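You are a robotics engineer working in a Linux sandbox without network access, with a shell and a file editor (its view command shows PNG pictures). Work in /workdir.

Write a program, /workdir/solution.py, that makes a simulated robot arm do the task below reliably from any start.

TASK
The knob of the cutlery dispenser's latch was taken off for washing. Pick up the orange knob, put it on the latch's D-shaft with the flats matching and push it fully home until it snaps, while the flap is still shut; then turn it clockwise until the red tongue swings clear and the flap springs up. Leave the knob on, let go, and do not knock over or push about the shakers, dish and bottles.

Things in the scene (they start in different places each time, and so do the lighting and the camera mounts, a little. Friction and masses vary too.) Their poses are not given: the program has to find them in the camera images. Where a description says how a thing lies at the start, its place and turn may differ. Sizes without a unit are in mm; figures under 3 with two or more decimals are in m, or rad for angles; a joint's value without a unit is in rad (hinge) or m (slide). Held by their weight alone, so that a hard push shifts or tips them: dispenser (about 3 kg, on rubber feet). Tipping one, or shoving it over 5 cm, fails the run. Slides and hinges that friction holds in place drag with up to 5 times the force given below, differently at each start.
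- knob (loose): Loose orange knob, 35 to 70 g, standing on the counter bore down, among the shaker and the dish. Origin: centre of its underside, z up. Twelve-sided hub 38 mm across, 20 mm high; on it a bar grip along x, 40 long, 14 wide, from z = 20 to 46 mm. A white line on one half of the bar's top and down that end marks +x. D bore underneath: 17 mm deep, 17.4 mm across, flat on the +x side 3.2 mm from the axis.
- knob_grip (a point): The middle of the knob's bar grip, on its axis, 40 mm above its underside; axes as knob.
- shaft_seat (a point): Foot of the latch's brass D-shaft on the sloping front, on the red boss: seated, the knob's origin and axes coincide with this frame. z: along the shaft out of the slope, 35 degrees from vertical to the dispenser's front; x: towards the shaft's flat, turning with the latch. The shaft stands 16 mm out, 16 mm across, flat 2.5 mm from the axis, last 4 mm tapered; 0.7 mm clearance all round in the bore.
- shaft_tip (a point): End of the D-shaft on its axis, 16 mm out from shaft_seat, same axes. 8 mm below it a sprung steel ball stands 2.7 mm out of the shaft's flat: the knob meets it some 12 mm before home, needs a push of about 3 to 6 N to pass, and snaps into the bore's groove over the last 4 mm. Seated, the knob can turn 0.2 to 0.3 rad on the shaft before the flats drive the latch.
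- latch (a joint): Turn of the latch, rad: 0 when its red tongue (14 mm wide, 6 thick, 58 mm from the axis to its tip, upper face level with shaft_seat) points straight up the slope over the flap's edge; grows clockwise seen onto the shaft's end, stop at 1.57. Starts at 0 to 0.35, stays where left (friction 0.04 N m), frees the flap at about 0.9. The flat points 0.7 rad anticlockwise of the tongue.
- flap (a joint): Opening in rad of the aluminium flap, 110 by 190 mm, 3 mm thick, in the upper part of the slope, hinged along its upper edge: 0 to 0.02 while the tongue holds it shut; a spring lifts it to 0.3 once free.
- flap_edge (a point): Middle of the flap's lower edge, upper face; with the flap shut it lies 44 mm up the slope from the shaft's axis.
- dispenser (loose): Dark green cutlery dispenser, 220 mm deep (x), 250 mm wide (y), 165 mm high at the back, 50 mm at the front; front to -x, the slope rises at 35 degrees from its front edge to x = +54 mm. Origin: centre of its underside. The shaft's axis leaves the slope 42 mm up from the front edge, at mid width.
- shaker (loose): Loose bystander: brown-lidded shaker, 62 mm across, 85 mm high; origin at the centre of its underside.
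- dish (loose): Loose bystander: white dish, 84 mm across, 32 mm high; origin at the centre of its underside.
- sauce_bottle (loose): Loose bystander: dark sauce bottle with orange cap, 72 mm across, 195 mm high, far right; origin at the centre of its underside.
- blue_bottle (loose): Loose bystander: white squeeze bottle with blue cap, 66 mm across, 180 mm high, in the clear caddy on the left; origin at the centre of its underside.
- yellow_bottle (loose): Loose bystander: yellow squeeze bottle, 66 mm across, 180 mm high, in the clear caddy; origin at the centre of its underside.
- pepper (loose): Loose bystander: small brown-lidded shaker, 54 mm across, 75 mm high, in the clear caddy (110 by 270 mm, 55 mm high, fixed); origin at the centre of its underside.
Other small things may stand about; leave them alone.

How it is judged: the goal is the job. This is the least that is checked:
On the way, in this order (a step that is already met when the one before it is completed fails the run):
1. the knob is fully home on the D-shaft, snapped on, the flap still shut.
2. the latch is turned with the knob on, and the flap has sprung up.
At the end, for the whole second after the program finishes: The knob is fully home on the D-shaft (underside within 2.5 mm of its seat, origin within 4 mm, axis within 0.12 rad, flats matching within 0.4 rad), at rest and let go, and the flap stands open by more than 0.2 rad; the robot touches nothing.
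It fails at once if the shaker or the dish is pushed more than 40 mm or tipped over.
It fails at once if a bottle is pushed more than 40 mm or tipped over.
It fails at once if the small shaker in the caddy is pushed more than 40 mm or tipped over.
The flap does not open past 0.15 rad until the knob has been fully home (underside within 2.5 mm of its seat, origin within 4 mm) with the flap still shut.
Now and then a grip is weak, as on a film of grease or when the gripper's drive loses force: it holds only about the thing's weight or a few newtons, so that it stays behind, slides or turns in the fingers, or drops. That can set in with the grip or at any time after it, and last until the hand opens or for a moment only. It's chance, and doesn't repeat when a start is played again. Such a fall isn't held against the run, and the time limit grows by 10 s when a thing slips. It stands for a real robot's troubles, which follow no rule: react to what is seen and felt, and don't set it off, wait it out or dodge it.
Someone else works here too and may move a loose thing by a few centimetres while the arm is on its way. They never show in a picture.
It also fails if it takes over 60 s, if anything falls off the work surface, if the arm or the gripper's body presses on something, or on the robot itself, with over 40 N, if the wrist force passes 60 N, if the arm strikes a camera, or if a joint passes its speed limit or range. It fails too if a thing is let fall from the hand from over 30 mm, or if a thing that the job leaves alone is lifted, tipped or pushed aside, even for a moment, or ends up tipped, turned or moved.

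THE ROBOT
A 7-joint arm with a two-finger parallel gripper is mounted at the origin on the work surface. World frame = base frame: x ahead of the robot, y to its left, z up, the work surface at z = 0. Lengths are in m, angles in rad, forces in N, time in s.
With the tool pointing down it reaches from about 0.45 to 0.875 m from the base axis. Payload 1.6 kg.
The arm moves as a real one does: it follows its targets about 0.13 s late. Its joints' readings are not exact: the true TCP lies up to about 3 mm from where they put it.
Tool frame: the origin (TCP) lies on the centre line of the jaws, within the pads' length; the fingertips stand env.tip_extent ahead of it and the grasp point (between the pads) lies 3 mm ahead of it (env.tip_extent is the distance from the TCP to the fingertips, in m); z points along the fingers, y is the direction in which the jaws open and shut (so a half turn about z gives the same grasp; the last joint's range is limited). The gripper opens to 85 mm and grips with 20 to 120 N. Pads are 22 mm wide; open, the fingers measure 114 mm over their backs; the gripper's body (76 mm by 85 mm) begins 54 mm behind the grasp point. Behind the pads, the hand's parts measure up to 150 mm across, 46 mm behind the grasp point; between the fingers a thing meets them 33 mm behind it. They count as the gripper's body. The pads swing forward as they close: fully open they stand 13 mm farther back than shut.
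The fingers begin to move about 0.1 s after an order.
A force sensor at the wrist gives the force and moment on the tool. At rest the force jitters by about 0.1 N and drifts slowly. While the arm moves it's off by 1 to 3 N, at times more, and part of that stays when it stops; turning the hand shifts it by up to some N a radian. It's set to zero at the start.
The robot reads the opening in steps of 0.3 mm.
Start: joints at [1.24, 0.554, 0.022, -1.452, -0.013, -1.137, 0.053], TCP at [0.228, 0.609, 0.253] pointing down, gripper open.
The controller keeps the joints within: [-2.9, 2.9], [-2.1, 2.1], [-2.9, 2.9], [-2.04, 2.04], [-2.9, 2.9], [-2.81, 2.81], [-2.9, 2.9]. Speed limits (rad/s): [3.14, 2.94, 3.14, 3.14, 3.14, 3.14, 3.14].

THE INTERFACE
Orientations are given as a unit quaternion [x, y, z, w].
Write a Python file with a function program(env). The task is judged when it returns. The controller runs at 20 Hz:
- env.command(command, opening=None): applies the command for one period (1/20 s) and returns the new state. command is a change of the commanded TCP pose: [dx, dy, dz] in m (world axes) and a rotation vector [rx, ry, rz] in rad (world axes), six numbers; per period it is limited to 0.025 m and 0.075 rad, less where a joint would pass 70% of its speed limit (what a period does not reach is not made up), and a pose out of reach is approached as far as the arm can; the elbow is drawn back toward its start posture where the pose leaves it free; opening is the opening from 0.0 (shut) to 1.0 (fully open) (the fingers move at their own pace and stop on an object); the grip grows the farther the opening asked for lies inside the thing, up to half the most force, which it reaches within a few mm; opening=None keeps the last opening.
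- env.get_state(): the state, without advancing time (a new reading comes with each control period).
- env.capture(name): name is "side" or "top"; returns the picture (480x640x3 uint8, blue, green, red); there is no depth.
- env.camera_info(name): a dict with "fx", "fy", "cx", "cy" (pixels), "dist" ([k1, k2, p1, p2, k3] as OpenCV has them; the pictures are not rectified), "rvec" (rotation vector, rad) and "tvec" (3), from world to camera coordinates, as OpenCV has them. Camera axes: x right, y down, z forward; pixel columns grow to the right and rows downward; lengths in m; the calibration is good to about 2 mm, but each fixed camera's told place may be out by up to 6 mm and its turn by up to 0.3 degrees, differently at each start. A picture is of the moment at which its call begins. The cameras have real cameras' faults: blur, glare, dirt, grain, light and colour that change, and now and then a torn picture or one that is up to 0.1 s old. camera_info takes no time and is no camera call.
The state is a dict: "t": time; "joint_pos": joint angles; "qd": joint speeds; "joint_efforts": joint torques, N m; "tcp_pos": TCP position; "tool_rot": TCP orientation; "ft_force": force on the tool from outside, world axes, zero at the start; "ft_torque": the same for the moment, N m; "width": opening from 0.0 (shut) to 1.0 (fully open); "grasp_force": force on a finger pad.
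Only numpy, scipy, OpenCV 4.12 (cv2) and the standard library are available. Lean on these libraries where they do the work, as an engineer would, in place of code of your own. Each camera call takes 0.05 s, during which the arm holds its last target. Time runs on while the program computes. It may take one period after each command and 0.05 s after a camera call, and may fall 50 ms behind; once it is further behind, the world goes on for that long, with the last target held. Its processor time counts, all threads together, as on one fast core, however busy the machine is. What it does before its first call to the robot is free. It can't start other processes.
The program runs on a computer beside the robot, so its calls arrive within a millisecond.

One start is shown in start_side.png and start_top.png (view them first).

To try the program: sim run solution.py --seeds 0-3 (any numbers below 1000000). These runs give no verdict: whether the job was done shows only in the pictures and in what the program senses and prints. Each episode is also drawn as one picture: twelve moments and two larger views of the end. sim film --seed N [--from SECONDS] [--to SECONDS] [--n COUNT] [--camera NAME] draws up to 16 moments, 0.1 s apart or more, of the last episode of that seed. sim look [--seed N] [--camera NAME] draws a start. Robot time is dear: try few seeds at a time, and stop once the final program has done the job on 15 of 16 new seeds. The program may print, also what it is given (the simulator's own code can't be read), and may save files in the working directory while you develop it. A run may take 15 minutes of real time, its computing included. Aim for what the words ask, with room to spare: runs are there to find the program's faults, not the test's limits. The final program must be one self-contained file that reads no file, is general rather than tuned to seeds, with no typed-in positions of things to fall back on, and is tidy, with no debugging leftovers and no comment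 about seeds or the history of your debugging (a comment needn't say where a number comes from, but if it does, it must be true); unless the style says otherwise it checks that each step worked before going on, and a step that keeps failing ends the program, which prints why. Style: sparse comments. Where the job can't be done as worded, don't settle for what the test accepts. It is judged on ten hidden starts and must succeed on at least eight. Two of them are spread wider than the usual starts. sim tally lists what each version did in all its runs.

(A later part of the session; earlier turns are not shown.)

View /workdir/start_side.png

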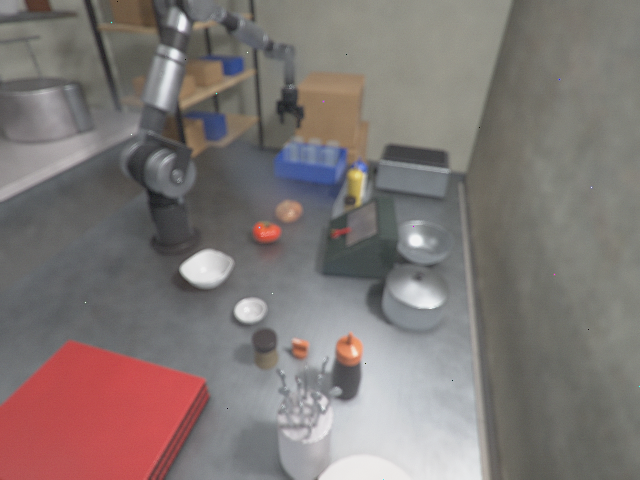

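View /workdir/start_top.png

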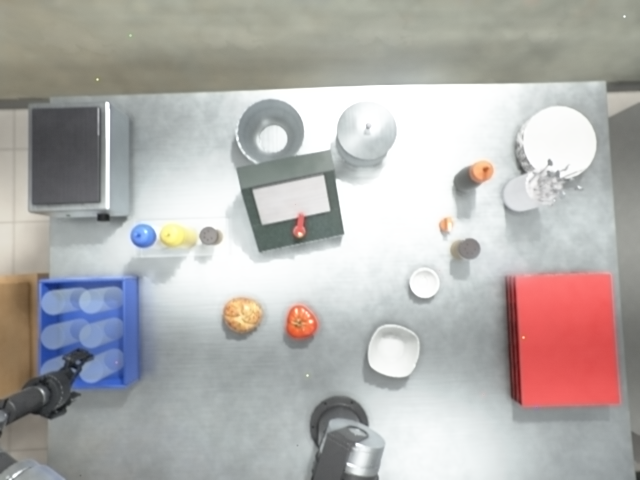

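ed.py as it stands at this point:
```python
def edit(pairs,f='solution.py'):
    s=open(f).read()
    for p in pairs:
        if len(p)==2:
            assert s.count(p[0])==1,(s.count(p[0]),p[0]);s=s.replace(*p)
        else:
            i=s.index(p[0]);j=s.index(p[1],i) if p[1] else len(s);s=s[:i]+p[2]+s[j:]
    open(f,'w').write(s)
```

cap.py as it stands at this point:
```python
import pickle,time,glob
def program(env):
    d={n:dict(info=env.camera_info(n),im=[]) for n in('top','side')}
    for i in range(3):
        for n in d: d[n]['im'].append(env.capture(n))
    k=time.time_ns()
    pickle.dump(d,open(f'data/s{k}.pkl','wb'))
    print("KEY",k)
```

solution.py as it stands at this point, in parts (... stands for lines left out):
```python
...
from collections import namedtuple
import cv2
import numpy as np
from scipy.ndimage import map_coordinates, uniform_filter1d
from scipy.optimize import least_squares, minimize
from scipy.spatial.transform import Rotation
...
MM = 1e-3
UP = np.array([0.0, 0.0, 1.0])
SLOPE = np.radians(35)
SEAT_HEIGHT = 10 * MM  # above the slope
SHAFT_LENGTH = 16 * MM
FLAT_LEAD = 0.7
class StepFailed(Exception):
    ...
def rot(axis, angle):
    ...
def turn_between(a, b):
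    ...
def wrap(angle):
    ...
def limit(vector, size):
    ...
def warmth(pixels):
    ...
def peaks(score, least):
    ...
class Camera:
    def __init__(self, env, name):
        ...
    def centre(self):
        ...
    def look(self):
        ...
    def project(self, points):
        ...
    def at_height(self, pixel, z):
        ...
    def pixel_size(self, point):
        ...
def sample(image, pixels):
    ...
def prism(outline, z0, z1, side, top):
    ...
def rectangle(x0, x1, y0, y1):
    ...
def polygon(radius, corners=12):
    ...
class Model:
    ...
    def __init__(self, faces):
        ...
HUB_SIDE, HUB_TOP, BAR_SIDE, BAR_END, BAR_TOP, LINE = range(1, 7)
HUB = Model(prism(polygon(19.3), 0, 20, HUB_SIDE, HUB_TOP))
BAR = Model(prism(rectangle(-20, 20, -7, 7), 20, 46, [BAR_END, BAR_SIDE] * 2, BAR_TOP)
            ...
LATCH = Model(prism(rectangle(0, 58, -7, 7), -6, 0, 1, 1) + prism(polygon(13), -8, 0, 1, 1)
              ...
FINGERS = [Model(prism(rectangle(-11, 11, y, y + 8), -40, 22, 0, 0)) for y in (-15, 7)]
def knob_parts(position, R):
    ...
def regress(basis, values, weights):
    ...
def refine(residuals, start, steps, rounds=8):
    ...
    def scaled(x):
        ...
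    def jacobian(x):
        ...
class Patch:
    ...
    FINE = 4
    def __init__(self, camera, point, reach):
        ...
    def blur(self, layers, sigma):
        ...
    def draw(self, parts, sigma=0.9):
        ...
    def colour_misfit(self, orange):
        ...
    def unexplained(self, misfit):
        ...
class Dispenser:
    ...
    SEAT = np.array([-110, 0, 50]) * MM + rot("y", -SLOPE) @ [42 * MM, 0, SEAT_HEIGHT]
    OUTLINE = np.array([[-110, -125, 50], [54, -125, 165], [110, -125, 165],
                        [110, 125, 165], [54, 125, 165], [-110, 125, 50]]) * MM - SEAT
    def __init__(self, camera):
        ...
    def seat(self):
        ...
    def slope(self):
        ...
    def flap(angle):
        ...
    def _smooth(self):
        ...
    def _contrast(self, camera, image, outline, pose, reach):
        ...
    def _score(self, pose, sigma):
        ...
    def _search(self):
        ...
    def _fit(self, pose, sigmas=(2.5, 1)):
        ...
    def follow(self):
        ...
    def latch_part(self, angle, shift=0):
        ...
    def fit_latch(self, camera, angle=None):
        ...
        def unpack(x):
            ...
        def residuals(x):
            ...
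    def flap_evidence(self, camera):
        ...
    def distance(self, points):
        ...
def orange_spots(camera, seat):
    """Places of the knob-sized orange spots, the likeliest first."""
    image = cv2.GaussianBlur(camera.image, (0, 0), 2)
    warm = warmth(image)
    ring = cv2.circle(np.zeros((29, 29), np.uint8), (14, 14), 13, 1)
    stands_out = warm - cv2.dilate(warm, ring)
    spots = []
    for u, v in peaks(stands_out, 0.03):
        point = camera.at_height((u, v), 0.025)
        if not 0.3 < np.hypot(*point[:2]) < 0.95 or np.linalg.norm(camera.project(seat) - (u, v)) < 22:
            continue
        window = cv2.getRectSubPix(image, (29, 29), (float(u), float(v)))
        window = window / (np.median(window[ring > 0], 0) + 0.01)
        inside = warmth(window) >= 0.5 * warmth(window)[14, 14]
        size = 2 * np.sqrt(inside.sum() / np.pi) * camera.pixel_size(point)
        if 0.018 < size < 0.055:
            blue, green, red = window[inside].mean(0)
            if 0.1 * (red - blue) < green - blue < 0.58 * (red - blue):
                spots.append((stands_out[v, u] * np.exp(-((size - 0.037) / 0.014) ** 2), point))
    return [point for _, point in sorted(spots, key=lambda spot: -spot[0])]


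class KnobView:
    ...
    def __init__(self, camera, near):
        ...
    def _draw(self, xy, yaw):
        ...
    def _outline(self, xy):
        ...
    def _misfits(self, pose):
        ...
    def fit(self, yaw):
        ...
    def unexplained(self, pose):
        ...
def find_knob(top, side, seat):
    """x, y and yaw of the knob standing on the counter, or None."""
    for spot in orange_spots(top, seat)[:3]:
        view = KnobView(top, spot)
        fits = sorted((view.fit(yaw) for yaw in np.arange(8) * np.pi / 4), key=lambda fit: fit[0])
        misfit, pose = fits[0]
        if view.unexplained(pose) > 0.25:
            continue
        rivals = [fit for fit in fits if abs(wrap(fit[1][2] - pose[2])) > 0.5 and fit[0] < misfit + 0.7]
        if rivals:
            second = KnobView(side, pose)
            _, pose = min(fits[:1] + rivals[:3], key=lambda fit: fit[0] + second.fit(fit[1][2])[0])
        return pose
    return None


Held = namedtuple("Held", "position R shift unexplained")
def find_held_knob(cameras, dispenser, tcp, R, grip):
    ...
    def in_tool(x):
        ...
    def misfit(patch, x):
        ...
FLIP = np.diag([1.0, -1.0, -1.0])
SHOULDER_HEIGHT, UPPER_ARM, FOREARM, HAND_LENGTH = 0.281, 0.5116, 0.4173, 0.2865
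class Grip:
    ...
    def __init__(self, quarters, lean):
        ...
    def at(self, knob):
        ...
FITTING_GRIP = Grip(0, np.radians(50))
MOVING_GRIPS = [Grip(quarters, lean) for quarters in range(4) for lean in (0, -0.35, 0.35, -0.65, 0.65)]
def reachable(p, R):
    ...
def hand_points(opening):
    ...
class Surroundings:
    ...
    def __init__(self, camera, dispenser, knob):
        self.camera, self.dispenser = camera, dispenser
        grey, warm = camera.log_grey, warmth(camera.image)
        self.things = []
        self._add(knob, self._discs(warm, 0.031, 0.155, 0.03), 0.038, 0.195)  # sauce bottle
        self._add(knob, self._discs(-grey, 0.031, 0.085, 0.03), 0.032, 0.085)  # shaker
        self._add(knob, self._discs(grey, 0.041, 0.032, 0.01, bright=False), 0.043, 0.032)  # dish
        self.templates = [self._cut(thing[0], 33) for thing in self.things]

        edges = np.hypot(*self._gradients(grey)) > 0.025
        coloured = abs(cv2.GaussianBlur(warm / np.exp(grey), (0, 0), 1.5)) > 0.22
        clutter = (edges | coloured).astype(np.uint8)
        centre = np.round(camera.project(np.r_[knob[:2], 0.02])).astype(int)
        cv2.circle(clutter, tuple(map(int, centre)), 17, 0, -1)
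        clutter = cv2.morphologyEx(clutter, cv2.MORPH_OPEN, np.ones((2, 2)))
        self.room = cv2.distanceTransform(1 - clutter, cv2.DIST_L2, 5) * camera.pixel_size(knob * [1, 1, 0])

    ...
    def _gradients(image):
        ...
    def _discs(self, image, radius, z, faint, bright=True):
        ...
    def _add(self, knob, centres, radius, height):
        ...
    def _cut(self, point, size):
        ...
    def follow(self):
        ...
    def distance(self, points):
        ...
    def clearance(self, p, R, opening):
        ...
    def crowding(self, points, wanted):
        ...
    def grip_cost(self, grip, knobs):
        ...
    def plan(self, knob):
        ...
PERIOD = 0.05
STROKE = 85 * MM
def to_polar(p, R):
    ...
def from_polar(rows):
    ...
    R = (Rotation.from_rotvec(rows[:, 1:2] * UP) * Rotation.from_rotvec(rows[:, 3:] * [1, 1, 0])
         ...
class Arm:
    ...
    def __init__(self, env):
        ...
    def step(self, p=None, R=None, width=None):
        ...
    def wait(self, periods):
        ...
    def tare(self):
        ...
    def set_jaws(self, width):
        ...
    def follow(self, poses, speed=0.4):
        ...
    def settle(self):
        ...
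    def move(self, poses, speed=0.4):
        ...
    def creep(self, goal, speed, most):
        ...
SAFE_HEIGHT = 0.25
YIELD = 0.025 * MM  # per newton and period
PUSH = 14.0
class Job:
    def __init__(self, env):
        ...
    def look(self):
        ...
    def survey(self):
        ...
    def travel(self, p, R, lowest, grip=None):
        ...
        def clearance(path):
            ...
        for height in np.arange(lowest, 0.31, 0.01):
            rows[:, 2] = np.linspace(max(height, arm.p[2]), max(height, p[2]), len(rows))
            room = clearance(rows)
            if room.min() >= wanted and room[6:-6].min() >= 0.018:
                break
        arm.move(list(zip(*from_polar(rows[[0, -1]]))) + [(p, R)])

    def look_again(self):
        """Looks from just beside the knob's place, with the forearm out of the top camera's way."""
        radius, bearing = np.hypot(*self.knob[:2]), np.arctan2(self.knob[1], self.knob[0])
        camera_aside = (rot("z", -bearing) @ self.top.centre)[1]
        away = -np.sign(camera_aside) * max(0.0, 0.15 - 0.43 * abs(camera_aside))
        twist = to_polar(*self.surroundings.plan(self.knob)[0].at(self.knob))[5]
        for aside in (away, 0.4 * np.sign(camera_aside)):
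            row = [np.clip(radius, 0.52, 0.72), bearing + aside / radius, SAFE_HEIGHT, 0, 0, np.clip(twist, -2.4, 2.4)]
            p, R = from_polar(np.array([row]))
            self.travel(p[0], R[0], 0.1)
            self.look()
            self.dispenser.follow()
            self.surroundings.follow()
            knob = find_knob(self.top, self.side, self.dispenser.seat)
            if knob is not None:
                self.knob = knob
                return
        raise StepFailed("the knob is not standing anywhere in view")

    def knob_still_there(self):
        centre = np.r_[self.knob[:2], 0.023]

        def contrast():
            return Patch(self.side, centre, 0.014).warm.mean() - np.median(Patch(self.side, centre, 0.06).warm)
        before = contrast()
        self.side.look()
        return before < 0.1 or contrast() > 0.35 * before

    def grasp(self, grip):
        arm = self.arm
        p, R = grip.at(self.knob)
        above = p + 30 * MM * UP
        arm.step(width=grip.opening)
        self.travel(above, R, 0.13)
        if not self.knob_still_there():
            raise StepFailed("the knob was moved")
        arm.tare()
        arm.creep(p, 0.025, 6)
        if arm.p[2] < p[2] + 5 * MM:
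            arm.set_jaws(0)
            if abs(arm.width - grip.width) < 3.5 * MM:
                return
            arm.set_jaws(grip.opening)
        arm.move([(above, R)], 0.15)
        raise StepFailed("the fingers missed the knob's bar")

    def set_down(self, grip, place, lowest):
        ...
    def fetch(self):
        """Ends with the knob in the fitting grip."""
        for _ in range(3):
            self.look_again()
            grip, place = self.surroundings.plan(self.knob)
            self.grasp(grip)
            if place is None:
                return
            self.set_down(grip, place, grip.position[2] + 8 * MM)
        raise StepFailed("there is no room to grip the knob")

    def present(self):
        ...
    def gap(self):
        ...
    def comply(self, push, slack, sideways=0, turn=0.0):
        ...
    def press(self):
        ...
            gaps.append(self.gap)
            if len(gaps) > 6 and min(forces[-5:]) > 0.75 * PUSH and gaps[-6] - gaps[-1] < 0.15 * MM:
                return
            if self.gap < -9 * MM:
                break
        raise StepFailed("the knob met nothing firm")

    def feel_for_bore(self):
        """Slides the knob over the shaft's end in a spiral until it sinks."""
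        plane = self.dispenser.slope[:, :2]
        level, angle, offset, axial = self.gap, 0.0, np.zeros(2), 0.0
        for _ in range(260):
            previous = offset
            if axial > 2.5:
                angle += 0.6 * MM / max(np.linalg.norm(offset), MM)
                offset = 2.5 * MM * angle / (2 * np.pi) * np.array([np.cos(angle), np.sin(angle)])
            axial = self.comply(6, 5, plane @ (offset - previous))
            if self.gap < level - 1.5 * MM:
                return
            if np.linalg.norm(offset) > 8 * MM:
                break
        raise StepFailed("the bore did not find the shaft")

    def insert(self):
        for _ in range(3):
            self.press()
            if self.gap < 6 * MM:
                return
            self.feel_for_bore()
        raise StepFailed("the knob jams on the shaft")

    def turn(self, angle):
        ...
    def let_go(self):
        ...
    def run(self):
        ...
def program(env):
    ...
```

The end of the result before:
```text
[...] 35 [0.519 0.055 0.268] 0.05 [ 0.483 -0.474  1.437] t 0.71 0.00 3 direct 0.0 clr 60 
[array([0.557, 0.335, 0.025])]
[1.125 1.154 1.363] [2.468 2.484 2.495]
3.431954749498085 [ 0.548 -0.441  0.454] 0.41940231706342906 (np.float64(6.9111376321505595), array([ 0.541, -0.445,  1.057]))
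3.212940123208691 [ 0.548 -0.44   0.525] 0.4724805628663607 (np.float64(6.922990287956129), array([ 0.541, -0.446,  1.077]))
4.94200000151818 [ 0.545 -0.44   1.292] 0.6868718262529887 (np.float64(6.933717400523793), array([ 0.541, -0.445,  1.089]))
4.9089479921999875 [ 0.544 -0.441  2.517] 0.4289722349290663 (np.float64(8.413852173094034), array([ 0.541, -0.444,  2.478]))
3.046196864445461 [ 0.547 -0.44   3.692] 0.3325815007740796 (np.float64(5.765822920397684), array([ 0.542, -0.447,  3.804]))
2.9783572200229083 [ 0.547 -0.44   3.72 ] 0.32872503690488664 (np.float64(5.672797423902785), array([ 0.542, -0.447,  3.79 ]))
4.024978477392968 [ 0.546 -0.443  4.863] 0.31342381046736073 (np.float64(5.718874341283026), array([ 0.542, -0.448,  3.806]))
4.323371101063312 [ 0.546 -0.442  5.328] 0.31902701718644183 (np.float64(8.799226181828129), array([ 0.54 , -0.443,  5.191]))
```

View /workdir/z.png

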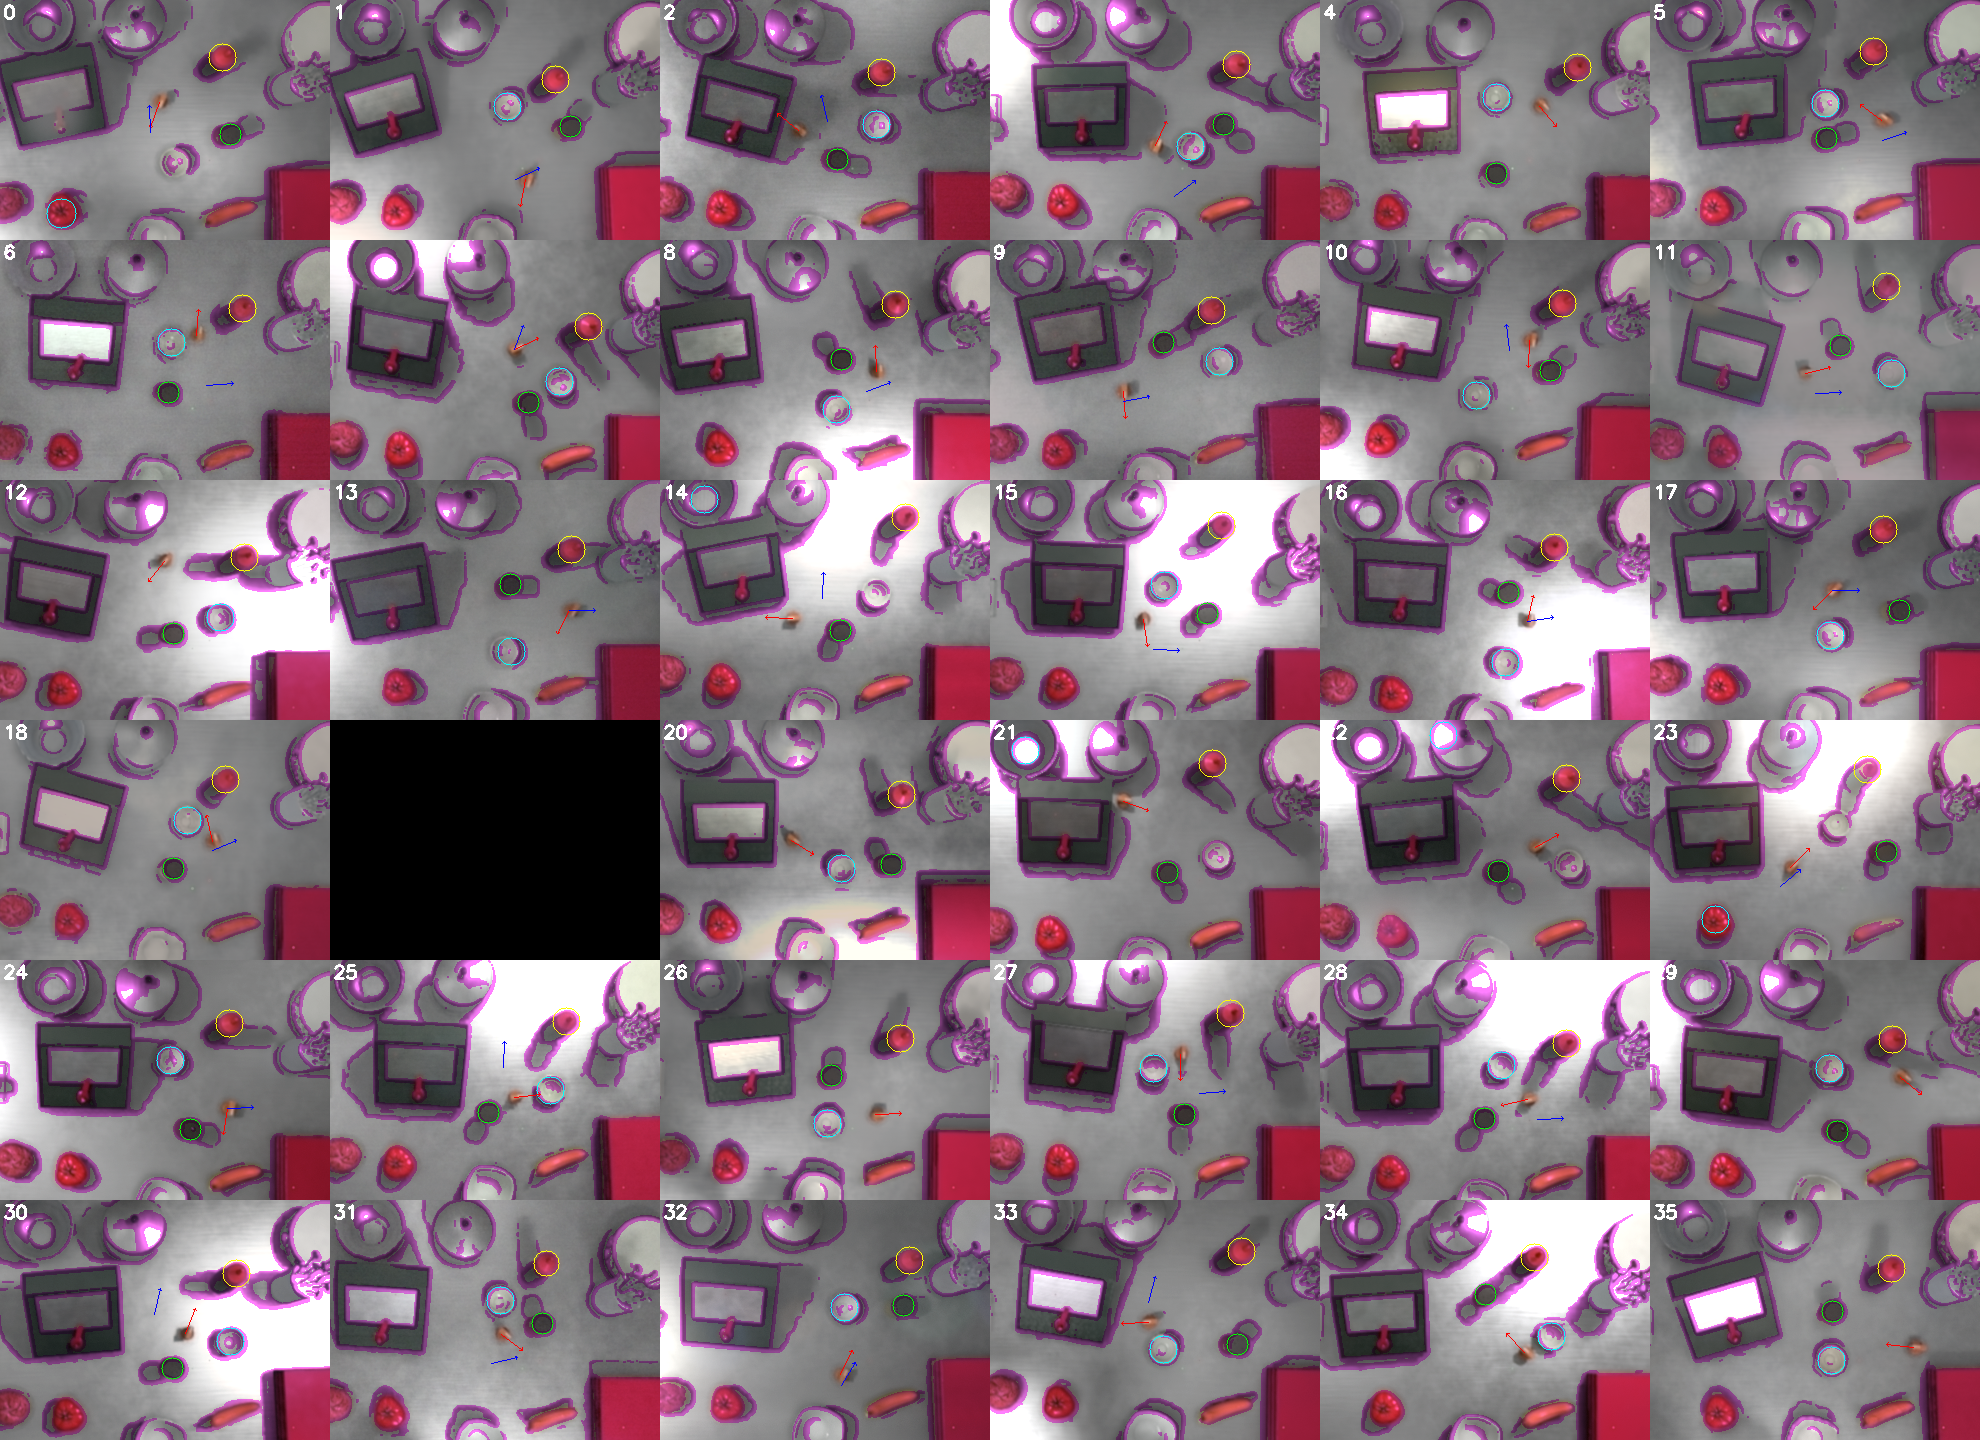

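```bash
cd /workdir; python3 - <<'E'
from ed import edit
edit([("bright=False), 0.043, 0.032)  # dish","bright=False), 0.043, 0.032, 3)  # dish and its like"),
('    def _add','    def _cut','''    def _add(self, knob, centres, radius, height, count=1):
        wanted = len(self.things) + count
        for centre in centres:
            apart = np.linalg.norm(self.camera.project(centre) - self.camera.project(np.r_[knob[:2], 0.025]))
            if (apart > 12 and radius + 0.015 < np.linalg.norm(centre[:2] - knob[:2]) < 0.5
                    and self.distance(centre * [1, 1, 0]) > 0.02):
                self.things.append([centre, radius, height])
            if len(self.things) == wanted:
                return

'''),
("if 0.1 * (red - blue) < green - blue","if 0 < green - blue"),
("view.unexplained(pose) > 0.25","view.unexplained(pose) > 0.5"),
])
E
cat > rec.py <<'E'


import pickle,time,traceback
class Rec:
    def __init__(s,env): s.env=env;s.log=[];s.ims=[];s.tag='';s.notes=[]
    def camera_info(s,n):return s.env.camera_info(n)
    def get_state(s):return s.env.get_state()
    def capture(s,n):
        im=s.env.capture(n);s.ims.append((n,s.tag,s.env.get_state(),im));return im
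    def command(s,c,o=None):
        st=s.env.command(c,o);j=s.job
        s.log.append((s.tag,np.array(c),o,st,j.arm.bias,getattr(j,'seat',None),getattr(j,'held',None) and tuple(j.held),j.dispenser and j.dispenser.slope));return st
def trace(name):
    f=getattr(Job,name)
    def g(self,*a,**k):
        e=self.arm.env;e.job=self;old=e.tag;e.tag=name;out='';r=None
        try:
            r=f(self,*a,**k);return r
        except Exception as x:out='!! '+repr(x);raise
        finally:
            e.tag=old;A=self.arm
            if name=='survey' and self.dispenser:out+=f'{self.dispenser.pose} {self.dispenser.latch:.2f} {self.knob}'
            if name in('look_again','set_down'):out+=f'{self.knob}'
            if name=='grasp':out+=f'lean {a[0].lean:.2f} w {A.width*1e3:.1f} g {A.state["grasp_force"]:.0f}'
            if name in('present','inspect') and getattr(self,'held',None):
                h=self.held;G=FITTING_GRIP;out+=f'inhand {(G.R@h.position+G.position)*1e3} {turn_between(np.eye(3),G.R@h.R)[1]:.2f} shift {h.shift*1e3} un {np.array(h.unexplained)}'
            if name in('press','feel_for_bore','turn'):
                S=self.dispenser.slope;out+=f'at {(A.position+A.rotation@self.held.position-self.seat)@S*1e3} F {A.force@S} g {A.state["grasp_force"]:.0f}'
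            if isinstance(r,(bool,np.bool_)):out+=f' {r}'
            print(f'{e.get_state()["t"]:.1f} {name} {out}')
    setattr(Job,name,g)
for n,f in list(vars(Job).items()):
    if callable(f) and n not in('__init__','look','travel','comply','run','fetch','insert','check_hold','holding'):trace(n)
_program=program
def program(env):
    np.set_printoptions(precision=3,suppress=True,linewidth=200)
    env=Rec(env)
    try:_program(env)
    except Exception:print(traceback.format_exc()[-700:]);raise
    finally:
        k=time.time_ns();print('KEY',k)
        pickle.dump(dict(log=env.log,ims=env.ims,info={n:env.camera_info(n) for n in('top','side')}),open(f'data/s{k}.pkl','wb'))
E
cat > go.sh <<'E'
cat solution.py rec.py > dev.py; sim run dev.py --seeds $1 > o.txt; awk '/^seed/{s=$2;sub(":","",s)} /KEY/{system("mv data/s"$2".pkl data/r"s".pkl")}' o.txt; grep -v 'KEY\|printed:' o.txt; cat o.txt >> all.txt
E
sh go.sh 6-7
```

```text
seed 6: ran (17.58 s, 1.38 s of it while the program computed)
  peaks (forces smoothed over 0.04 s; joint_speed as a share of its limit): {'wrist_N': 8.93, 'joint_speed': 0.38}
    1.2 survey [ 0.53   0.069 -0.072] 0.36 [ 0.652 -0.298  0.006]
    5.2 look_again [ 0.652 -0.298 -0.13 ]
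    6.8 knob_still_there  True
    8.7 grasp lean 0.00 w 38.5 g 62
    12.0 set_down [ 0.472 -0.328 -1.207]
    14.4 look_again [ 0.471 -0.331  5.104]
    16.3 knob_still_there  False
    16.3 grasp !! StepFailed('the knob was moved')lean 0.87 w 42.0 g 0
    Stopped: the knob was moved
seed 7: ran (15.33 s, 1.28 s of it while the program computed)
  peaks (forces smoothed over 0.04 s; joint_speed as a share of its limit): {'wrist_N': 2.8, 'joint_speed': 0.33}
    1.1 survey [ 0.537  0.131 -0.158] 0.13 [ 0.608 -0.229  5.185]
    4.8 look_again [ 0.608 -0.229  5.074]
    6.1 knob_still_there  True
    8.1 grasp lean 0.00 w 12.8 g 62
    10.3 set_down [ 0.608 -0.229 -0.36 ]
    12.1 look_again [ 0.609 -0.228  5.89 ]
    14.0 knob_still_there  False
    14.0 grasp !! StepFailed('the knob was moved')lean 0.87 w 42.0 g 0
    Stopped: the knob was moved
seed 6 drawn, picture: /workdir/pics/film_39_6.png
seed 7 drawn, picture: /workdir/pics/film_39_7.png
2 run
```

```bash
cd /workdir; python3 - <<'E'
from ed import edit
edit([('    def knob_still_there','    def grasp','''    def knob_was_moved(self):
        """Whether orange has left the knob's place since the last look and turned up beside it."""
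        def tint():
            patch = Patch(self.side, np.r_[self.knob[:2], 0.023], 0.08)
            return patch.blur(patch.warm - np.median(patch.warm), 3).reshape(patch.size, -1)
        before = tint()
        self.side.look()
        change, middle = tint() - before, (len(before) // 2,) * 2
        return min(change.max(), -change[middle]) > max(0.5 * before[middle], 0.08)

'''),("if not self.knob_still_there()","if self.knob_was_moved()")])
E
sh go.sh 6-7
```

```text
seed 6: ran (32.08 s, 1.63 s of it while the program computed)
  peaks (forces smoothed over 0.04 s; joint_speed as a share of its limit): {'wrist_N': 13.67, 'joint_speed': 0.38}
    1.1 survey [ 0.53   0.069 -0.072] 0.36 [ 0.652 -0.298  0.006]
    5.2 look_again [ 0.652 -0.297  6.139]
    6.5 knob_was_moved  False
    8.4 grasp lean 0.00 w 38.5 g 62
    11.8 set_down [ 0.472 -0.327 -1.207]
    14.2 look_again [ 0.471 -0.331  5.152]
    16.1 knob_was_moved  False
    18.0 grasp lean 0.87 w 12.8 g 60
    21.9 present inhand [-5.38   0.     1.955] 0.03 shift [ 1.42   0.898 -1.525] un [0.28  0.105]
    25.8 press at [ 1.273  0.504 -0.885] F [ 1.781  1.622 13.442] g 61
    28.4 turn at [-0.25   1.971 -0.788] F [-2.675  1.88   5.202] g 60
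    30.4 let_go 
seed 7: ran (30.66 s, 1.46 s of it while the program computed)
  peaks (forces smoothed over 0.04 s; joint_speed as a share of its limit): {'wrist_N': 13.46, 'joint_speed': 0.33}
    1.1 survey [ 0.537  0.131 -0.158] 0.13 [ 0.608 -0.229  5.185]
    4.8 look_again [ 0.608 -0.229  5.074]
    6.1 knob_was_moved  False
    8.1 grasp lean 0.00 w 12.8 g 62
    10.3 set_down [ 0.608 -0.229 -0.36 ]
    12.2 look_again [ 0.609 -0.228 -0.363]
    14.1 knob_was_moved  False
    16.0 grasp lean 0.87 w 12.8 g 60
    19.9 present inhand [-6.406  0.    -1.462] 0.15 shift [-3.286  0.246  1.959] un [0.292 0.079]
    24.0 press at [-2.122 -1.686  0.644] F [ 0.398  0.146 13.188] g 61
    27.1 turn at [-4.33   3.615  0.702] F [-2.093  6.411  5.038] g 59
    29.1 let_go 
seed 6 drawn, picture: /workdir/pics/film_41_6.png
seed 7 drawn, picture: /workdir/pics/film_41_7.png
2 run
```

View /workdir/pics/film_41_7.png

```bash
cd /workdir; cat > ana.py <<'E'
import pickle,sys
from solution import *
np.set_printoptions(precision=2,suppress=True,linewidth=200)
class Play:
    def __init__(s,i):s.D=pickle.load(open(f'data/r{i}.pkl','rb'))
    def camera_info(s,n):return s.D['info'][n]
    def get_state(s):return s.D['log'][0][3]
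    def capture(s,n):s.k+=1;assert s.D['ims'][s.k-1][0]==n;return s.D['ims'][s.k-1][3]
    def looks(s):return [(k,m[1],m[2]) for k,m in enumerate(s.D['ims']) if k%3==0 and m[0]=='top']
def load(i):
    e=Play(i);e.k=0;j=Job(e);j.survey();return e,j
def crop(cam,p,n=70,s=320):
    return cv2.resize(np.clip(cv2.getRectSubPix(cam.image,(n,n),tuple(cam.project(p)))*150,0,255).astype(np.uint8),(s,s),interpolation=cv2.INTER_CUBIC)
if __name__=='__main__':
    if sys.argv[1]=='log':
        e=Play(sys.argv[2]);t0,t1,st=map(float,sys.argv[3:6])
        for tag,c,o,s,b,seat,h,S in e.D['log'][::int(st)]:
            if t0<=s['t']<=t1:
                R=Rotation.from_quat(s['tool_rot']).as_matrix()
                if h and seat is not None:print('%.2f'%s['t'],tag,(s['tcp_pos']+R@h[0]-seat)@S*1e3,(s['ft_force']-b)@S,'w %.1f g %.0f'%(s['width']*85,s['grasp_force']))
                else:print('%.2f'%s['t'],tag,s['tcp_pos']*1e3,s['ft_force']-b,'w %.1f g %.1f'%(s['width']*85,s['grasp_force']),s['joint_pos'])
    else:
        rows=[]
        for i in sys.argv[2:]:
            e,j=load(i);a=[];b=[]
            for k,tag,s in e.looks()[-5:]:
                e.k=k;j.look();a.append(crop(j.top,j.dispenser.seat+[.02,0,.02]));b.append(crop(j.side,j.dispenser.seat+[.02,0,.02]));print(i,tag,j.dispenser.flap_evidence(j.top),j.dispenser.flap_evidence(j.side))
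            rows+=[np.hstack(a),np.hstack(b)]
        cv2.imwrite('z.png',np.vstack(rows))
E
python3 ana.py log 7 19.7 27.3 2; python3 ana.py im 6 7
```

View /workdir/z.png

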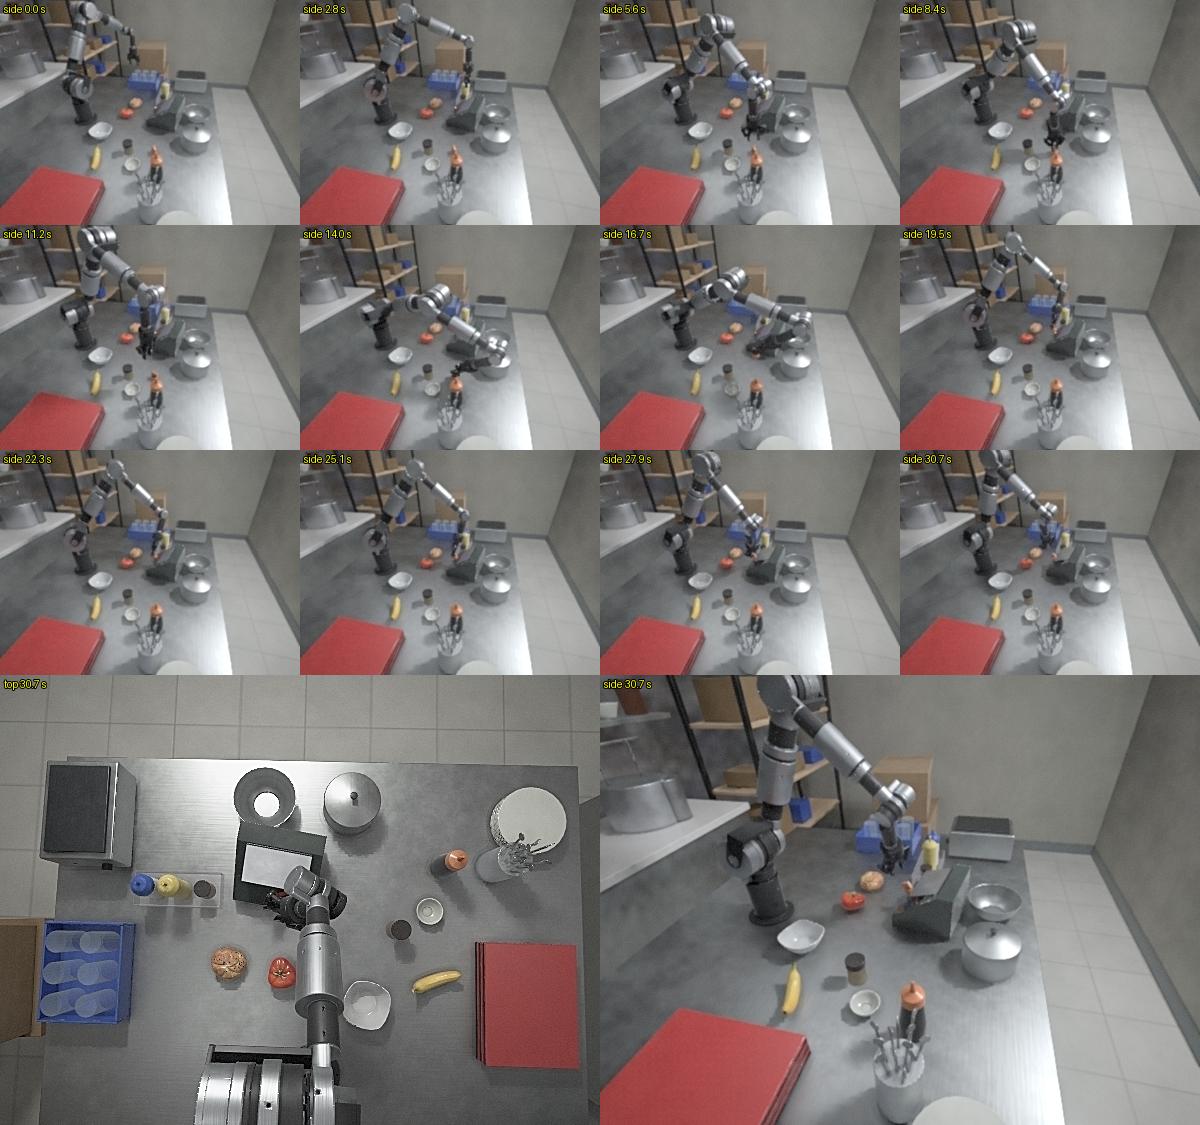

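```text
19.71 present [ 0.84 -0.9  21.98] [0.72 1.49 0.78] w 12.8 g 60
19.81 present [ 0.13 -0.86 22.13] [0.56 1.63 0.44] w 12.8 g 60
19.91 press [-0.02 -0.39 22.22] [ 0.01 -0.02  0.06] w 12.8 g 60
20.01 press [ 0.21  0.09 21.98] [-0.14 -0.29  0.4 ] w 12.8 g 60
20.11 press [ 0.28  0.31 21.37] [0.23 0.28 0.44] w 12.8 g 60
20.21 press [ 0.26  0.38 20.66] [0.53 0.58 0.57] w 12.8 g 60
20.31 press [ 0.27  0.41 19.96] [0.15 0.26 0.22] w 12.8 g 60
20.41 press [ 0.31  0.44 19.29] [-0.21  0.09  0.06] w 12.8 g 60
20.51 press [ 0.35  0.45 18.61] [-0.01 -0.24  0.44] w 12.8 g 60
20.61 press [ 0.36  0.46 17.92] [ 0.28 -0.04  0.21] w 12.8 g 60
20.71 press [ 0.36  0.46 17.24] [-0.35 -0.4   0.4 ] w 12.8 g 60
20.81 press [ 0.35  0.45 16.59] [0.38 0.15 1.28] w 12.8 g 60
20.91 press [ 0.26  0.38 16.21] [0.74 0.72 4.15] w 12.8 g 60
21.01 press [ 0.2   0.34 15.9 ] [1.25 1.09 6.71] w 12.8 g 60
21.11 press [-0.22 -0.14 15.21] [-1.5  -1.19  2.76] w 12.8 g 60
21.21 press [-0.45 -0.41 14.57] [-1.77 -2.07  3.49] w 12.8 g 60
21.31 press [-0.55 -0.5  14.16] [-2.59 -2.39  4.06] w 12.8 g 60
21.41 press [-0.69 -0.62 13.78] [-3.   -2.99  4.92] w 12.8 g 60
21.51 press [-0.87 -0.79 13.37] [-3.13 -2.93  5.24] w 12.8 g 60
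21.61 press [-1.07 -0.96 12.97] [-3.2  -2.9   4.82] w 12.8 g 60
21.71 press [-1.26 -1.13 12.58] [-3.36 -3.28  5.19] w 12.8 g 60
21.81 press [-1.44 -1.3  11.77] [-4.42 -3.92  1.77] w 12.8 g 59
21.91 press [-1.56 -1.4  11.1 ] [-3.96 -3.27  1.43] w 12.8 g 59
22.01 press [-1.62 -1.46 10.51] [-3.67 -2.9   2.51] w 12.8 g 59
22.11 press [-1.65 -1.51  9.95] [-2.94 -2.83  3.23] w 12.8 g 59
22.21 press [-1.67 -1.54  9.41] [-3.07 -2.6   3.67] w 12.8 g 59
22.31 press [-1.69 -1.56  8.86] [-2.45 -2.75  4.  ] w 12.8 g 59
22.41 press [-1.68 -1.57  8.31] [-2.21 -2.76  3.92] w 12.8 g 59
22.51 press [-1.7  -1.58  7.77] [-2.49 -2.69  4.15] w 12.8 g 59
22.61 press [-1.7  -1.59  7.21] [-2.46 -2.71  3.87] w 12.8 g 59
22.71 press [-1.71 -1.6   6.66] [-2.47 -2.26  3.4 ] w 12.8 g 59
22.81 press [-1.72 -1.61  6.1 ] [-2.52 -2.49  3.34] w 12.8 g 59
22.91 press [-1.73 -1.61  5.5 ] [-2.73 -2.28  3.56] w 12.8 g 59
23.01 press [-1.75 -1.61  4.89] [-3.07 -3.18  2.72] w 12.8 g 59
23.11 press [-1.76 -1.61  4.27] [-3.05 -2.87  2.1 ] w 12.8 g 59
23.21 press [-1.8  -1.61  3.65] [-2.79 -2.44  1.66] w 12.8 g 59
23.31 press [-1.85 -1.61  3.02] [-3.1  -2.82  1.05] w 12.8 g 59
23.41 press [-1.91 -1.61  2.4 ] [-2.84 -2.37  0.81] w 12.8 g 59
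23.51 press [-1.95 -1.61  1.76] [-2.95 -1.96  0.65] w 12.8 g 59
23.61 press [-1.98 -1.62  1.11] [-1.96 -1.6   0.65] w 12.8 g 59
23.71 press [-2.07 -1.66  0.71] [-0.27 -0.44  7.88] w 12.8 g 60
23.81 press [-2.1  -1.68  0.67] [ 0.41 -0.   10.54] w 12.8 g 61
23.91 press [-2.11 -1.68  0.65] [ 0.33 -0.08 12.37] w 12.8 g 61
24.01 press [-2.12 -1.69  0.64] [ 0.4   0.15 13.19] w 12.8 g 61
24.41 turn [-2.17 -1.64  0.65] [ 1.41 -0.8  12.55] w 12.8 g 61
24.51 turn [-2.65 -1.41  0.66] [ 2.86 -1.42 12.31] w 12.8 g 61
24.61 turn [-3.13 -1.37  0.68] [ 1.12 -0.08 11.16] w 12.8 g 61
24.71 turn [-3.32 -1.27  0.7 ] [-0.05 -1.06  9.09] w 12.8 g 61
24.81 turn [-3.09 -1.06  0.71] [-0.61  0.15  7.3 ] w 12.8 g 60
24.91 turn [-2.7  -1.05  0.73] [-2.72 -1.52  4.95] w 12.8 g 60
25.01 turn [-2.75 -1.19  0.71] [-2.79 -0.73  5.09] w 12.8 g 60
25.11 turn [-2.88 -1.06  0.7 ] [-2.92 -0.86  5.34] w 12.8 g 60
25.21 turn [-3.01 -0.79  0.69] [-2.72  0.23  5.6 ] w 12.8 g 60
25.31 turn [-3.17 -0.59  0.68] [-2.66  0.47  6.1 ] w 12.8 g 60
25.41 turn [-3.32 -0.38  0.68] [-2.28  0.11  5.18] w 12.8 g 60
25.51 turn [-3.45 -0.18  0.67] [-3.13  1.29  5.28] w 12.8 g 60
25.61 turn [-3.59  0.04  0.66] [-3.03  0.64  5.55] w 12.8 g 60
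25.71 turn [-3.72  0.26  0.65] [-3.2   1.79  5.51] w 12.8 g 60
25.81 turn [-3.82  0.47  0.65] [-4.34  2.53  5.24] w 12.8 g 60
25.91 turn [-3.93  0.7   0.64] [-4.06  2.63  4.67] w 12.8 g 60
26.01 turn [-4.03  0.95  0.64] [-3.98  2.99  3.98] w 12.8 g 60
26.11 turn [-4.12  1.2   0.63] [-3.28  2.45  4.95] w 12.8 g 60
26.21 turn [-4.19  1.45  0.63] [-3.57  3.18  5.3 ] w 12.8 g 60
26.31 turn [-4.25  1.71  0.63] [-3.16  3.86  5.78] w 12.8 g 60
26.41 turn [-4.31  1.96  0.63] [-3.66  4.68  6.4 ] w 12.8 g 60
26.51 turn [-4.34  2.22  0.64] [-3.13  4.42  4.73] w 12.8 g 60
26.61 turn [-4.37  2.49  0.65] [-2.34  4.85  6.42] w 12.8 g 60
26.71 turn [-4.36  2.74  0.64] [-3.07  4.9   6.19] w 12.8 g 60
26.81 turn [-4.36  3.    0.66] [-3.63  5.98  6.05] w 12.8 g 60
26.91 turn [-4.36  3.26  0.67] [-2.11  5.9   5.11] w 12.8 g 60
27.01 turn [-4.34  3.46  0.7 ] [-2.24  6.45  3.98] w 12.8 g 59
27.11 turn [-4.33  3.62  0.7 ] [-2.09  6.41  5.04] w 12.8 g 59
6 look_again [array([3.19, 3.34, 3.16, 3.17]), array([ 3.2 ,  3.34,  3.07, -0.26])] [array([ 1.86,  2.28, -0.95,  1.8 ]), array([-0.34,  2.28,  0.24, -0.98])]
6 present [array([3.21, 3.26, 3.08, 3.18]), array([3.22, 3.26, 2.96, 0.12])] [array([ 1.81,  2.14, -1.44,  1.85]), array([-0.51,  2.14,  0.24, -1.07])]
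6  [array([3.2 , 3.22, 2.38, 2.83]), array([ 3.22,  3.22,  2.1 , -0.05])] [array([ 1.63,  2.14, -1.4 ,  2.05]), array([-0.56,  2.14,  0.26, -1.24])]
6  [array([0.89, 3.1 , 2.98, 0.08]), array([0.91, 3.1 , 3.21, 3.14])] [array([1.13, 2.3 , 0.08, 0.17]), array([ 1.58,  2.3 , -0.27, -0.6 ])]
6  [array([ 0.06,  3.09,  2.98, -0.27]), array([-0.01,  3.09,  3.23,  3.23])] [array([ 1.26,  2.3 ,  0.  , -0.16]), array([ 1.83,  2.3 , -0.4 ,  0.71])]
7 look_again [array([2.76, 1.7 , 2.7 , 2.74]), array([ 2.75,  1.7 ,  2.45, -0.94])] [array([ 1.77,  1.56, -0.92,  1.09]), array([ 0.42,  1.56, -0.16, -1.55])]
7 present [array([2.76, 1.64, 2.68, 2.81]), array([ 2.75,  1.64,  2.43, -1.12])] [array([ 1.73,  1.57, -1.14,  1.34]), array([ 0.53,  1.57, -0.19, -1.74])]
7  [array([2.75, 1.48, 2.69, 2.72]), array([ 2.74,  1.48,  2.42, -1.04])] [array([ 1.74,  1.54, -1.17,  1.21]), array([ 0.91,  1.54, -0.14, -1.14])]
7  [array([2.65, 2.82, 2.78, 0.69]), array([2.56, 2.82, 3.31, 2.71])] [array([-0.98,  1.82, -0.15,  0.15]), array([ 2.24,  1.82,  0.07, -0.35])]
7  [array([0.87, 2.83, 2.76, 0.28]), array([0.85, 2.83, 3.31, 3.41])] [array([-1.04,  1.83, -0.17,  0.14]), array([2.27, 1.83, 0.09, 0.02])]
```

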